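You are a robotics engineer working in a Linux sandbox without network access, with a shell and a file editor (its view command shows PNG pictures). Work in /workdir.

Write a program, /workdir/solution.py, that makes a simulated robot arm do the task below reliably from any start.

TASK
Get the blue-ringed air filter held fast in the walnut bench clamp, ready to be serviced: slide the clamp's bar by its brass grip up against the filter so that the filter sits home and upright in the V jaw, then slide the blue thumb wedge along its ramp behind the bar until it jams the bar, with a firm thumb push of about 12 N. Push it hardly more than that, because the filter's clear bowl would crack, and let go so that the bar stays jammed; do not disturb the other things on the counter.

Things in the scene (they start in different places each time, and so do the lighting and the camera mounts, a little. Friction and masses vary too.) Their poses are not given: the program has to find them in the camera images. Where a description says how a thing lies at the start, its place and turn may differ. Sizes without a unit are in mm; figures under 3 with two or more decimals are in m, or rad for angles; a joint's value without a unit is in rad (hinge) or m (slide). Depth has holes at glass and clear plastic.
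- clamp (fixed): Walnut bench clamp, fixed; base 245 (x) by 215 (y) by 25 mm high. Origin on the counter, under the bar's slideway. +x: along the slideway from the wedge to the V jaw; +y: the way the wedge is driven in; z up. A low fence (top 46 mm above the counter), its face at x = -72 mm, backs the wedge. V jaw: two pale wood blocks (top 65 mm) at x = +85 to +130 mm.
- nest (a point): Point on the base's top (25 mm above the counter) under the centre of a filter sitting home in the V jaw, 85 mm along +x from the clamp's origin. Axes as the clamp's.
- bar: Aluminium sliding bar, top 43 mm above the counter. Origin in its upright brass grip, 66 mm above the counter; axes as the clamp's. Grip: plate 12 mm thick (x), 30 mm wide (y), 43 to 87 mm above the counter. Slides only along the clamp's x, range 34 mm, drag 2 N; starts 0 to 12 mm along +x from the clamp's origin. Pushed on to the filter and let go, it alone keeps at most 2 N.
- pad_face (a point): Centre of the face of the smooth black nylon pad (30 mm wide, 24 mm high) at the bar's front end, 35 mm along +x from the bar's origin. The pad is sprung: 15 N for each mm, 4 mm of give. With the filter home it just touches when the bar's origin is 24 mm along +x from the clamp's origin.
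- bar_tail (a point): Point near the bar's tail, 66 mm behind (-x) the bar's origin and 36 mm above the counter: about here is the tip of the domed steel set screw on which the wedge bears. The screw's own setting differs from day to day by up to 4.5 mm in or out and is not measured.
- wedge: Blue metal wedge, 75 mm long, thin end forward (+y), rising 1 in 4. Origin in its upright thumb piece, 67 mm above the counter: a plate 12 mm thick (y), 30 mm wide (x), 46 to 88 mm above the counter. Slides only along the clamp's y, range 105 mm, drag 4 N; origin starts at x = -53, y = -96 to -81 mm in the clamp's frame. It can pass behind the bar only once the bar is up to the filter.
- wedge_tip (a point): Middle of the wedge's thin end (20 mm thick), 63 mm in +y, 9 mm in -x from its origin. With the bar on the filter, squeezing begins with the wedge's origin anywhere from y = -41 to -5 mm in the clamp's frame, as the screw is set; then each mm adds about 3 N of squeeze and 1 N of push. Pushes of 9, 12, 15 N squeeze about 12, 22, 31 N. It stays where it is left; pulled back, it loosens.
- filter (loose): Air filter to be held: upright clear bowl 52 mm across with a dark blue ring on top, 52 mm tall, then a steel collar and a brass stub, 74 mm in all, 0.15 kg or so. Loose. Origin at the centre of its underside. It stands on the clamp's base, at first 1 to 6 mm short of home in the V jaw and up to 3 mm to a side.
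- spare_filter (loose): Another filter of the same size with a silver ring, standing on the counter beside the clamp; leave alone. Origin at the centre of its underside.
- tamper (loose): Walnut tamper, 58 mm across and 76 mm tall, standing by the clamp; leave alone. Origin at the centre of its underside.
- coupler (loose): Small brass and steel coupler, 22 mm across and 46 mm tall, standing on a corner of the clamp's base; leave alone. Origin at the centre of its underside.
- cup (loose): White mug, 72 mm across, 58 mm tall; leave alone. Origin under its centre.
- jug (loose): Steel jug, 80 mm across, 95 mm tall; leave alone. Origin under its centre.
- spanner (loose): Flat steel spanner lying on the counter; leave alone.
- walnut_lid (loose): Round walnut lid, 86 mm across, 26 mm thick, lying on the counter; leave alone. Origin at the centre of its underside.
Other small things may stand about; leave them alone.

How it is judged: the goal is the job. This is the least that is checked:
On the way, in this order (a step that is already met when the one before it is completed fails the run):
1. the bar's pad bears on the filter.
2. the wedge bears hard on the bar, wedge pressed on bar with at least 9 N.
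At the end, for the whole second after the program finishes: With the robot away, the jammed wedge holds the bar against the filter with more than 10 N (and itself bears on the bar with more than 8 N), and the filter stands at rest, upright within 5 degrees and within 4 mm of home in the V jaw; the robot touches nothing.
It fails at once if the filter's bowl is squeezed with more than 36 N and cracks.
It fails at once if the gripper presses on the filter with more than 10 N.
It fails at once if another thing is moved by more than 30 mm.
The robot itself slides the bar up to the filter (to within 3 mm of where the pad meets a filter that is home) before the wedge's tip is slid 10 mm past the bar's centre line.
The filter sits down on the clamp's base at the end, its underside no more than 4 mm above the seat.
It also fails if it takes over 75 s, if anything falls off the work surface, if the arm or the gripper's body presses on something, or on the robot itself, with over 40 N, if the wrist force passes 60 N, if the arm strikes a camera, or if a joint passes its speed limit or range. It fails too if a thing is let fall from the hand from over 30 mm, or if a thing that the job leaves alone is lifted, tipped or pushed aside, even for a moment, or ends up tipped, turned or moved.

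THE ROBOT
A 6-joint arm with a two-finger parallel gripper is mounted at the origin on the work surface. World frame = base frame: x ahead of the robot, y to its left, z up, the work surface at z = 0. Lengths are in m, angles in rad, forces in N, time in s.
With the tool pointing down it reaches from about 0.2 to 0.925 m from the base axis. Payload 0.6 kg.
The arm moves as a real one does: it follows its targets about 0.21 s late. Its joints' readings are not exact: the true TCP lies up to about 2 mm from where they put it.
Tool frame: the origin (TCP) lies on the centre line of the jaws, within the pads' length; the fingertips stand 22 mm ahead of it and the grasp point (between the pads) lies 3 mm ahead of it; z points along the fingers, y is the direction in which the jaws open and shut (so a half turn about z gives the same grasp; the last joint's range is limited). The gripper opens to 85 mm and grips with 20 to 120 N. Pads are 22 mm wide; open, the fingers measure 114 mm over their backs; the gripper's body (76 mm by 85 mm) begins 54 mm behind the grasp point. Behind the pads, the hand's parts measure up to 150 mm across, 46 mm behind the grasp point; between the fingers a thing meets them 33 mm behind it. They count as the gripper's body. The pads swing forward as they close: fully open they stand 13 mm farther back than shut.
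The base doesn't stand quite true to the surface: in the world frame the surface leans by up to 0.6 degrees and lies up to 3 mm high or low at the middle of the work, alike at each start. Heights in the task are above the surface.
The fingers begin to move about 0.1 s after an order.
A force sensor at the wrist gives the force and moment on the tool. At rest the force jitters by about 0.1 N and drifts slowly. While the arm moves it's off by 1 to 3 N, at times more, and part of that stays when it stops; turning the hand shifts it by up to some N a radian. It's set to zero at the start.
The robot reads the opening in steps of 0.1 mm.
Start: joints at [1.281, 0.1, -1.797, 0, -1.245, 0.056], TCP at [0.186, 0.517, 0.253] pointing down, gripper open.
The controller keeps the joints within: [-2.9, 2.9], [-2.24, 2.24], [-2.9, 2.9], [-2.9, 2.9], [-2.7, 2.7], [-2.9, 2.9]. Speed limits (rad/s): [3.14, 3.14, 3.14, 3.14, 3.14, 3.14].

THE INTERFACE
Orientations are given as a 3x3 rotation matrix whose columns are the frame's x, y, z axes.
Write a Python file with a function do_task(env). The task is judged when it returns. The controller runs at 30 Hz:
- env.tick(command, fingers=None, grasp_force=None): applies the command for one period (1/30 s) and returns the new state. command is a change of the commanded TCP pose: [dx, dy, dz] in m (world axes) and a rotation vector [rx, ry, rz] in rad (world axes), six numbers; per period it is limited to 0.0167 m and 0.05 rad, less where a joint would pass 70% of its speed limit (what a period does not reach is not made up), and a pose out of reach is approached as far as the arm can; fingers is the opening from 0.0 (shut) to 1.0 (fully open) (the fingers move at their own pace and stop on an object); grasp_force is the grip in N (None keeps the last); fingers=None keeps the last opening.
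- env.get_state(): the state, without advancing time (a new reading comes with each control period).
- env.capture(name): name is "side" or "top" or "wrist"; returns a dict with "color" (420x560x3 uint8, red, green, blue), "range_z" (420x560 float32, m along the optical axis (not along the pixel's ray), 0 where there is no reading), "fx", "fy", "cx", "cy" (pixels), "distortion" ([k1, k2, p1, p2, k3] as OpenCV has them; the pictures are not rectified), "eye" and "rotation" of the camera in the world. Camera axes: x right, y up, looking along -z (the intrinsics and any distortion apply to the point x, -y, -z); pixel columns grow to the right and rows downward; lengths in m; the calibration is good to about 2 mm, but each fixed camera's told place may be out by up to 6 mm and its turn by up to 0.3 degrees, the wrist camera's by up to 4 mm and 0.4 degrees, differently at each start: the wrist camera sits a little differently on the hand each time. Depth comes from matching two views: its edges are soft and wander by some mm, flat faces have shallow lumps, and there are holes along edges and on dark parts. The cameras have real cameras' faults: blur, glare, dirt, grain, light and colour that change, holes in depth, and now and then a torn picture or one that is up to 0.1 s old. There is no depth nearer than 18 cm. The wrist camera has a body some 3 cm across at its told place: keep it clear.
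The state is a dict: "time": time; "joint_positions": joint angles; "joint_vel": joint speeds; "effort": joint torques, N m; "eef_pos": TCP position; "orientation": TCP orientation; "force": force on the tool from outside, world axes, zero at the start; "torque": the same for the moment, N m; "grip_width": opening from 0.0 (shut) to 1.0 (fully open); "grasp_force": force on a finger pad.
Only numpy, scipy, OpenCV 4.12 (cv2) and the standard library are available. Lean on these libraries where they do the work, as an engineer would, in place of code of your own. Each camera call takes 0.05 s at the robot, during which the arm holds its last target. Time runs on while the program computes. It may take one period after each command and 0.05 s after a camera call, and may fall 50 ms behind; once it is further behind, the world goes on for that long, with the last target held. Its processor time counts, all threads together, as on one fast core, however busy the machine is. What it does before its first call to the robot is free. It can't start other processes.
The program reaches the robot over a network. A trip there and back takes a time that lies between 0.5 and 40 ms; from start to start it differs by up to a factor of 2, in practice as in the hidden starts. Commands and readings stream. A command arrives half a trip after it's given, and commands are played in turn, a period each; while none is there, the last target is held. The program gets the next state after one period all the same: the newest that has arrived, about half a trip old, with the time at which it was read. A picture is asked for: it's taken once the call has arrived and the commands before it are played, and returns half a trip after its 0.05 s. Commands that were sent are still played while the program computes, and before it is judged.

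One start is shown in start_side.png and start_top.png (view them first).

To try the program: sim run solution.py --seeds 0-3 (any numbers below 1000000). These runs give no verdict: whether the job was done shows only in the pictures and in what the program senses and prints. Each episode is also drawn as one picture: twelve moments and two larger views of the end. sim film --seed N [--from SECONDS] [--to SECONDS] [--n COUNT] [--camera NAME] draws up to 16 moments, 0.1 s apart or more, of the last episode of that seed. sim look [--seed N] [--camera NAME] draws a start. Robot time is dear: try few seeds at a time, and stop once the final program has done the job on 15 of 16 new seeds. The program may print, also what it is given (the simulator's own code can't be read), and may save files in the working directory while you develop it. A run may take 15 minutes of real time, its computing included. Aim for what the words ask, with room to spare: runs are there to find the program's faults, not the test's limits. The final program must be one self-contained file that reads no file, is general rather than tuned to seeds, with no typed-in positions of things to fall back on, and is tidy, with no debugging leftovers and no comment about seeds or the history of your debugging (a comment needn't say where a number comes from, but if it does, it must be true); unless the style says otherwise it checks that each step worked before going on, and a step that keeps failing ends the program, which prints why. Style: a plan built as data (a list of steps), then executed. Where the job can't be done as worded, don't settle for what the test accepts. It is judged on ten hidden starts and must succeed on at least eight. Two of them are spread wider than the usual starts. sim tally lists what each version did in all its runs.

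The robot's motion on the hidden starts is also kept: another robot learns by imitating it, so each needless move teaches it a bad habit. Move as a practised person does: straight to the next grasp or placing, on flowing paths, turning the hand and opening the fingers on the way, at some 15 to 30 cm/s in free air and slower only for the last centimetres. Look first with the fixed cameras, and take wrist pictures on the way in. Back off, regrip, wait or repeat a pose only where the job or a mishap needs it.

View /workdir/start_side.png

View /workdir/start_top.png

```bash
cd /workdir; ls -la; sim --help; nproc; python3 -c "import matplotlib; print('mpl')"
```

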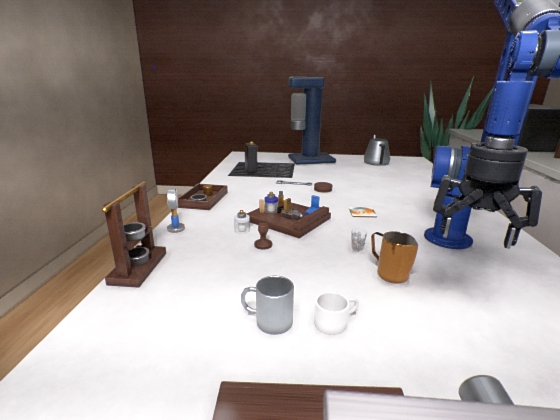

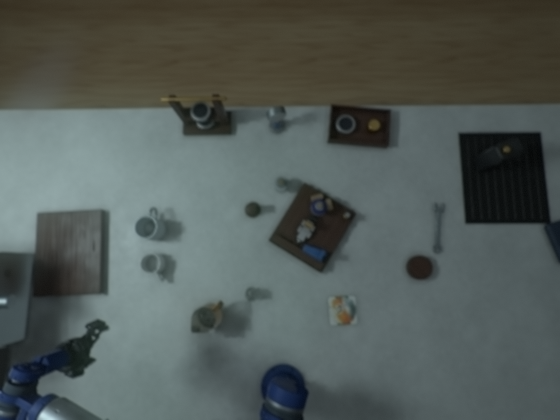

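```text
total 504
drwxr-xr-x  3 agent agent   4096 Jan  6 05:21 .
drwxr-xr-x 23 root  root    4096 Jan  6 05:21 ..
drwxr-xr-x  2 agent agent   4096 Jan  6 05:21 pics
-rw-r--r--  1 agent agent 296629 Jan  1  1970 start_side.png
-rw-r--r--  1 agent agent 204713 Jan  1  1970 start_top.png
usage: sim [-h] {run,look,film,tally} ...

positional arguments:
  {run,look,film,tally}

options:
  -h, --help            show this help message and exit
4
Traceback (most recent call last):
  File "<string>", line 1, in <module>
    import matplotlib; print('mpl')
    ^^^^^^^^^^^^^^^^^
ModuleNotFoundError: No module named 'matplotlib'
```

```bash
cd /workdir; for c in run look film tally; do sim $c --help; done; ls pics; python3 -c "import cv2,scipy,numpy,sys;print(cv2.__version__,scipy.__version__,numpy.__version__,sys.version)"
cat > probe.py <<'E'
import numpy as np, pickle, time
def do_task(env):
    d={'s':env.get_state()}
    for n in ('top','side','wrist'):
        d[n]=env.capture(n)
        print(n,{k:v for k,v in d[n].items() if k not in('color','range_z')})
    print(d['s'])
    import os
    os.makedirs('data',exist_ok=True)
    pickle.dump(d,open('data/start_%d.pkl'%(time.time()*1000),'wb'))
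E
sim run probe.py --seeds 0-0; ls data pics
```

```text
usage: sim run [-h] [--seeds SEEDS] [--film] program

positional arguments:
  program

options:
  -h, --help     show this help message and exit
  --seeds SEEDS
  --film
usage: sim look [-h] [--seed SEED] [--camera CAMERA]

options:
  -h, --help       show this help message and exit
  --seed SEED
  --camera CAMERA
usage: sim film [-h] [--seed SEED] [--from START] [--to STOP] [--n N]
                [--camera CAMERA]

options:
  -h, --help       show this help message and exit
  --seed SEED
  --from START
  --to STOP
  --n N
  --camera CAMERA
usage: sim tally [-h] [program]

positional arguments:
  program

options:
  -h, --help  show this help message and exit
4.12.0 1.16.1 2.3.5 3.13.15 (main, Aug  5 2026, 12:25:43) [GCC 15.3.0]
seed 0: ran (1.55 s)
  peaks (forces smoothed over 0.04 s; joint_speed as a share of its limit): {'wrist_N': 0.01, 'joint_speed': 0.0}
  printed:
    top {'fx': 370.37, 'fy': 370.37, 'cx': 279.5, 'cy': 209.5, 'distortion': array([-0.05,  0.06,  0.  ,  0.  ,  0.  ]), 'eye': array([ 0.41851931, -0.02479001,  1.28753626]), 'rotation': array([[-0.00732463,  0.99029214, -0.13880857],
           [-0.99996755, -0.00771931, -0.00230517],
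           [-0.00335429,  0.13878718,  0.99031655]])}
    side {'fx': 341.34625, 'fy': 340.92625, 'cx': 278.51125, 'cy': 211.2325, 'distortion': array([-5.351e-02,  6.217e-02,  3.000e-05,  8.800e-04, -2.040e-02]), 'eye': array([0.49219943, 1.05081743, 0.49572112]), 'rotation': array([[-0.9949154 ,  0.05257831, -0.08590029],
           [-0.09927027, -0.36804916,  0.92449188],
           [ 0.0169927 ,  0.92831856,  0.37139724]])}
    wrist {'fx': 343.39375, 'fy': 342.92125000000004, 'cx': 282.1425, 'cy': 208.29250000000002, 'distortion': array([-0.05535,  0.06262, -0.00044,  0.0016 , -0.02135]), 'eye': array([0.20627789, 0.59452239, 0.37278899]), 'rotation': array([[ 9.40916235e-01,  3.21707800e-01,  1.05738977e-01],
           [-3.38639378e-01,  8.93969322e-01,  2.93499953e-01],
           [-1.06177889e-04, -3.11966252e-01,  9.50093178e-01]])}
    {'time': 0.0, 'joint_positions': array([ 1.28138119e+00,  1.00313711e-01, -1.79839192e+00,  6.95845260e-05,
           -1.24473332e+00,  5.63519670e-02]), 'joint_vel': array([ 2.93578336e-04, -2.07325410e-04, -7.36639715e-04, -3.28289840e-04,
           -4.13621820e-04, -9.13498641e-05]), 'effort': array([ 9.95530758e-03, -1.70392053e+01,  1.39454800e+01, -4.52483617e-01,
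           -6.85886330e-03,  2.08293212e-03]), 'eef_pos': array([0.18621993, 0.51688138, 0.25237777]), 'orientation': array([[ 3.38938960e-01,  9.40808181e-01, -5.90091762e-04],
           [ 9.40806553e-01, -3.38939472e-01, -1.75068925e-03],
           [-1.84706816e-03,  3.82145982e-05, -9.99998293e-01]]), 'force': array([0., 0., 0.]), 'torque': array([-3.30051701e-05, -4.64393288e-04,  2.80916329e-04]), 'grasp_force': 0.0, 'grip_width': 1.0004215456674472}
1 run
data:
start_1799212940387.pkl

pics:
```

```bash
cd /workdir; sim run probe.py --seeds 1-7 | grep -E "^seed|eef_pos" | cut -c1-100; ls data pics
cat > v.py <<'E'
import pickle,glob,cv2,numpy as np
fs=sorted(glob.glob('data/start_*'))
rows=[];srows=[]
for f in fs:
    d=pickle.load(open(f,'rb'))
    rows.append(d['top']['color'][:,:,::-1]); srows.append(d['side']['color'][:,:,::-1])
cv2.imwrite('t.png',np.vstack([np.hstack(rows[i:i+3]) for i in (0,3)]+[np.hstack(rows[6:8]+[d['wrist']['color'][:,:,::-1]])]))
cv2.imwrite('s.png',np.vstack([np.hstack(srows[i:i+3]) for i in (0,3)]))
E
python3 v.py
```

View /workdir/t.png

View /workdir/s.png

```text
seed 1: ran (1.56 s)
           -1.17522754e-03,  4.81526361e-03]), 'eef_pos': array([0.18621065, 0.51687245, 0.25235178]
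seed 2: ran (1.52 s)
           -6.39216056e-03, -3.67938122e-03]), 'eef_pos': array([0.18618984, 0.516879  , 0.2523578 ]
seed 3: ran (1.54 s)
           -3.96505184e-03, -7.12016991e-04]), 'eef_pos': array([0.18620314, 0.51687973, 0.25234886]
seed 4: ran (1.52 s)
           -1.09919552e-02, -2.78900238e-03]), 'eef_pos': array([0.18620018, 0.51688039, 0.25235391]
seed 5: ran (1.54 s)
           -1.23724136e-02,  2.42014091e-03]), 'eef_pos': array([0.18621066, 0.51687657, 0.25236602]
seed 6: ran (1.51 s)
           -1.46975046e-03,  2.32549069e-03]), 'eef_pos': array([0.18621877, 0.51686046, 0.25236668]
seed 7: ran (1.54 s)
           -1.03332278e-02, -7.12727470e-03]), 'eef_pos': array([0.1862254 , 0.51686774, 0.25235017]
data:
start_1799212940387.pkl
start_1799212955178.pkl
start_1799212955188.pkl
start_1799212955202.pkl
start_1799212955254.pkl
start_1799212958923.pkl
start_1799212958942.pkl
start_1799212958951.pkl

pics:
```

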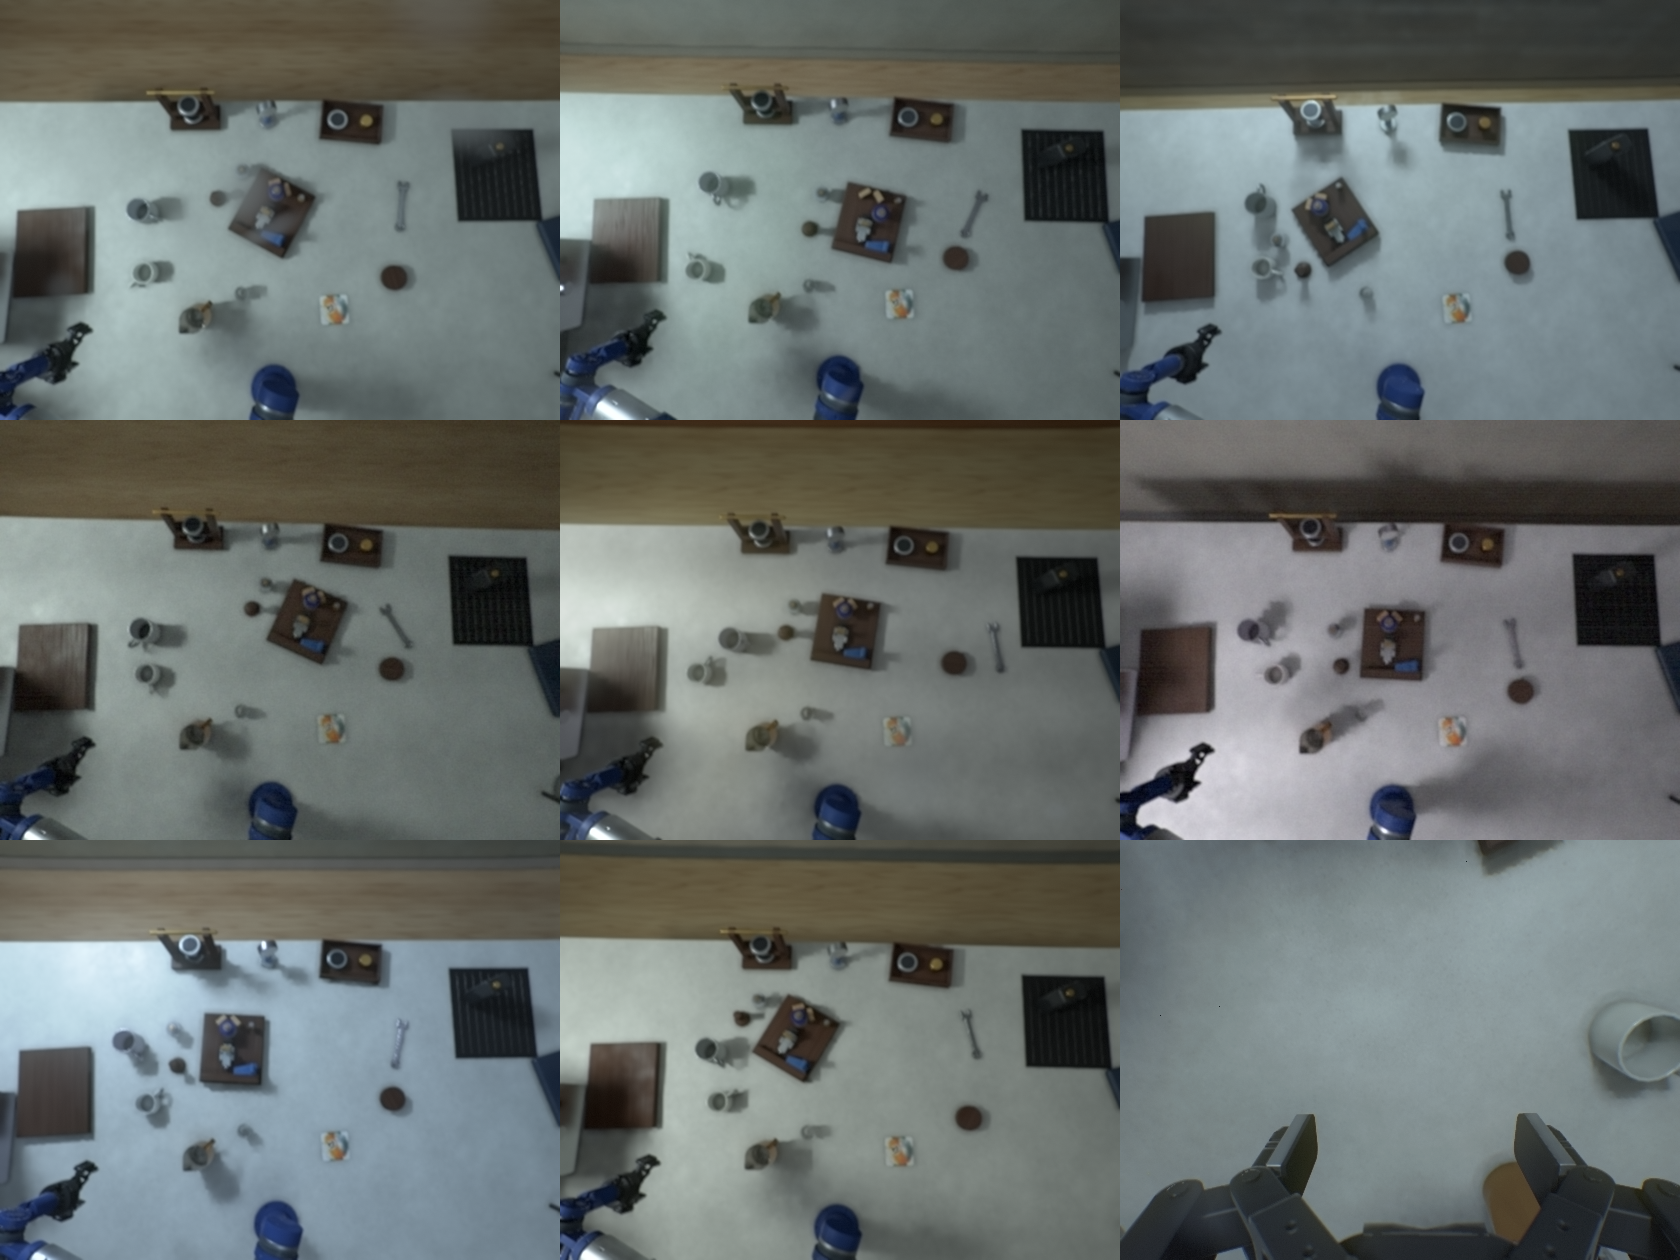

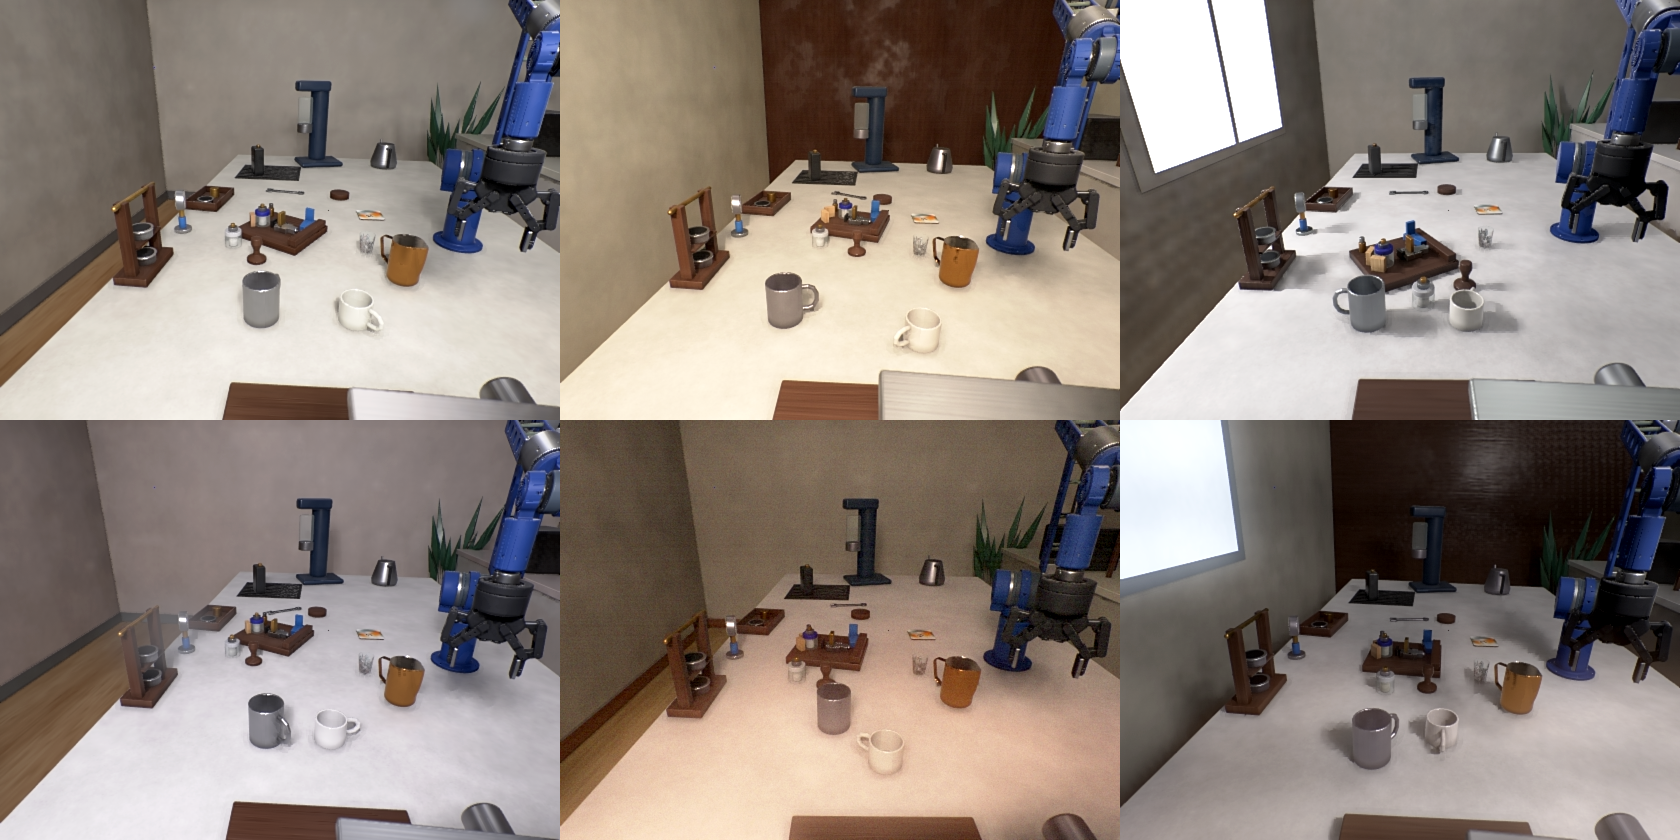

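```bash
cd /workdir; cat > u.py <<'E'
import cv2,numpy as np
def rays(c):
    h,w=c['range_z'].shape
    K=np.array([[c['fx'],0,c['cx']],[0,c['fy'],c['cy']],[0,0,1]])
    uv=np.stack(np.meshgrid(np.arange(w),np.arange(h)),-1).reshape(-1,1,2).astype(np.float32)
    n=cv2.undistortPoints(uv,K,np.array(c['distortion'])).reshape(h,w,2)
    return np.dstack([n[...,0],-n[...,1],-np.ones((h,w))])@c['rotation'].T
def cloud(c):
    return c['eye']+rays(c)*c['range_z'][...,None]
def hm(c,lo=-0.01,hi=0.11):
    P=cloud(c); im=cv2.applyColorMap(np.clip((P[...,2]-lo)/(hi-lo)*255,0,255).astype(np.uint8),cv2.COLORMAP_TURBO); im[c['range_z']==0]=0
    return im
E
cat > v.py <<'E'
import pickle,glob
from u import *
fs=sorted(glob.glob('data/start_*'))
rows=[]
for f in fs[:4]:
    d=pickle.load(open(f,'rb'));c=d['top']
    s=np.s_[140:300,160:370]
    rows.append(np.vstack([cv2.resize(x[s],None,fx=2.3,fy=2.3,interpolation=cv2.INTER_CUBIC) for x in (c['color'][:,:,::-1],hm(c),hm(d['side']))]))
cv2.imwrite('t.png',np.hstack(rows))
E
python3 v.py
```

View /workdir/t.png

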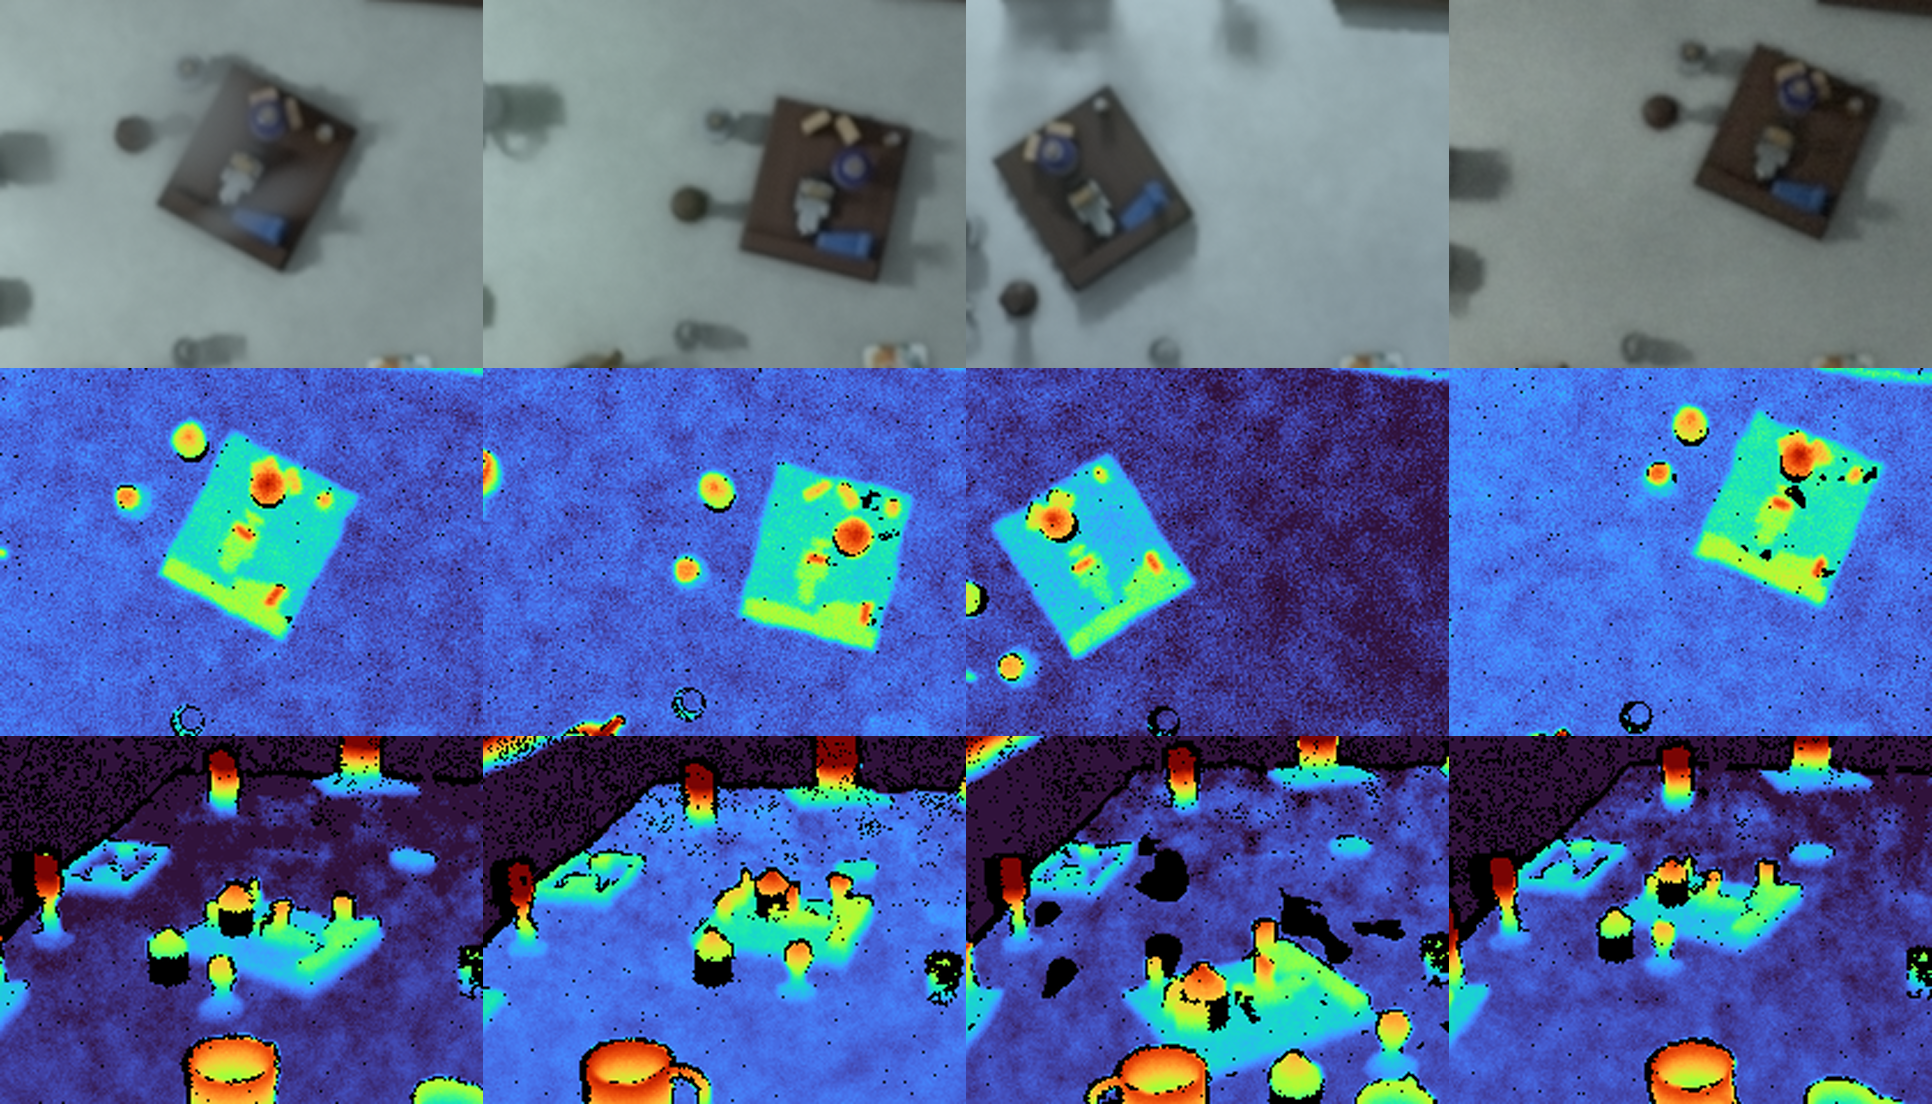

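```bash
cd /workdir; time sim look --seed 1 --camera top; sim look --seed 2; ls -la pics; sim look --seed 1 --camera foo
```

```text
picture: /workdir/pics/look_1.png
picture: /workdir/pics/look_2.png
total 456
drwxr-xr-x 2 agent agent   4096 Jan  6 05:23 .
drwxr-xr-x 4 agent agent   4096 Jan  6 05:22 ..
-rw-r--r-- 1 agent agent 209615 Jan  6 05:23 look_1.png
-rw-r--r-- 1 agent agent 243240 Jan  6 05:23 look_2.png

real	0m0.632s
user	0m0.029s
sys	0m0.000s
refused: cameras: side, top, wrist
```

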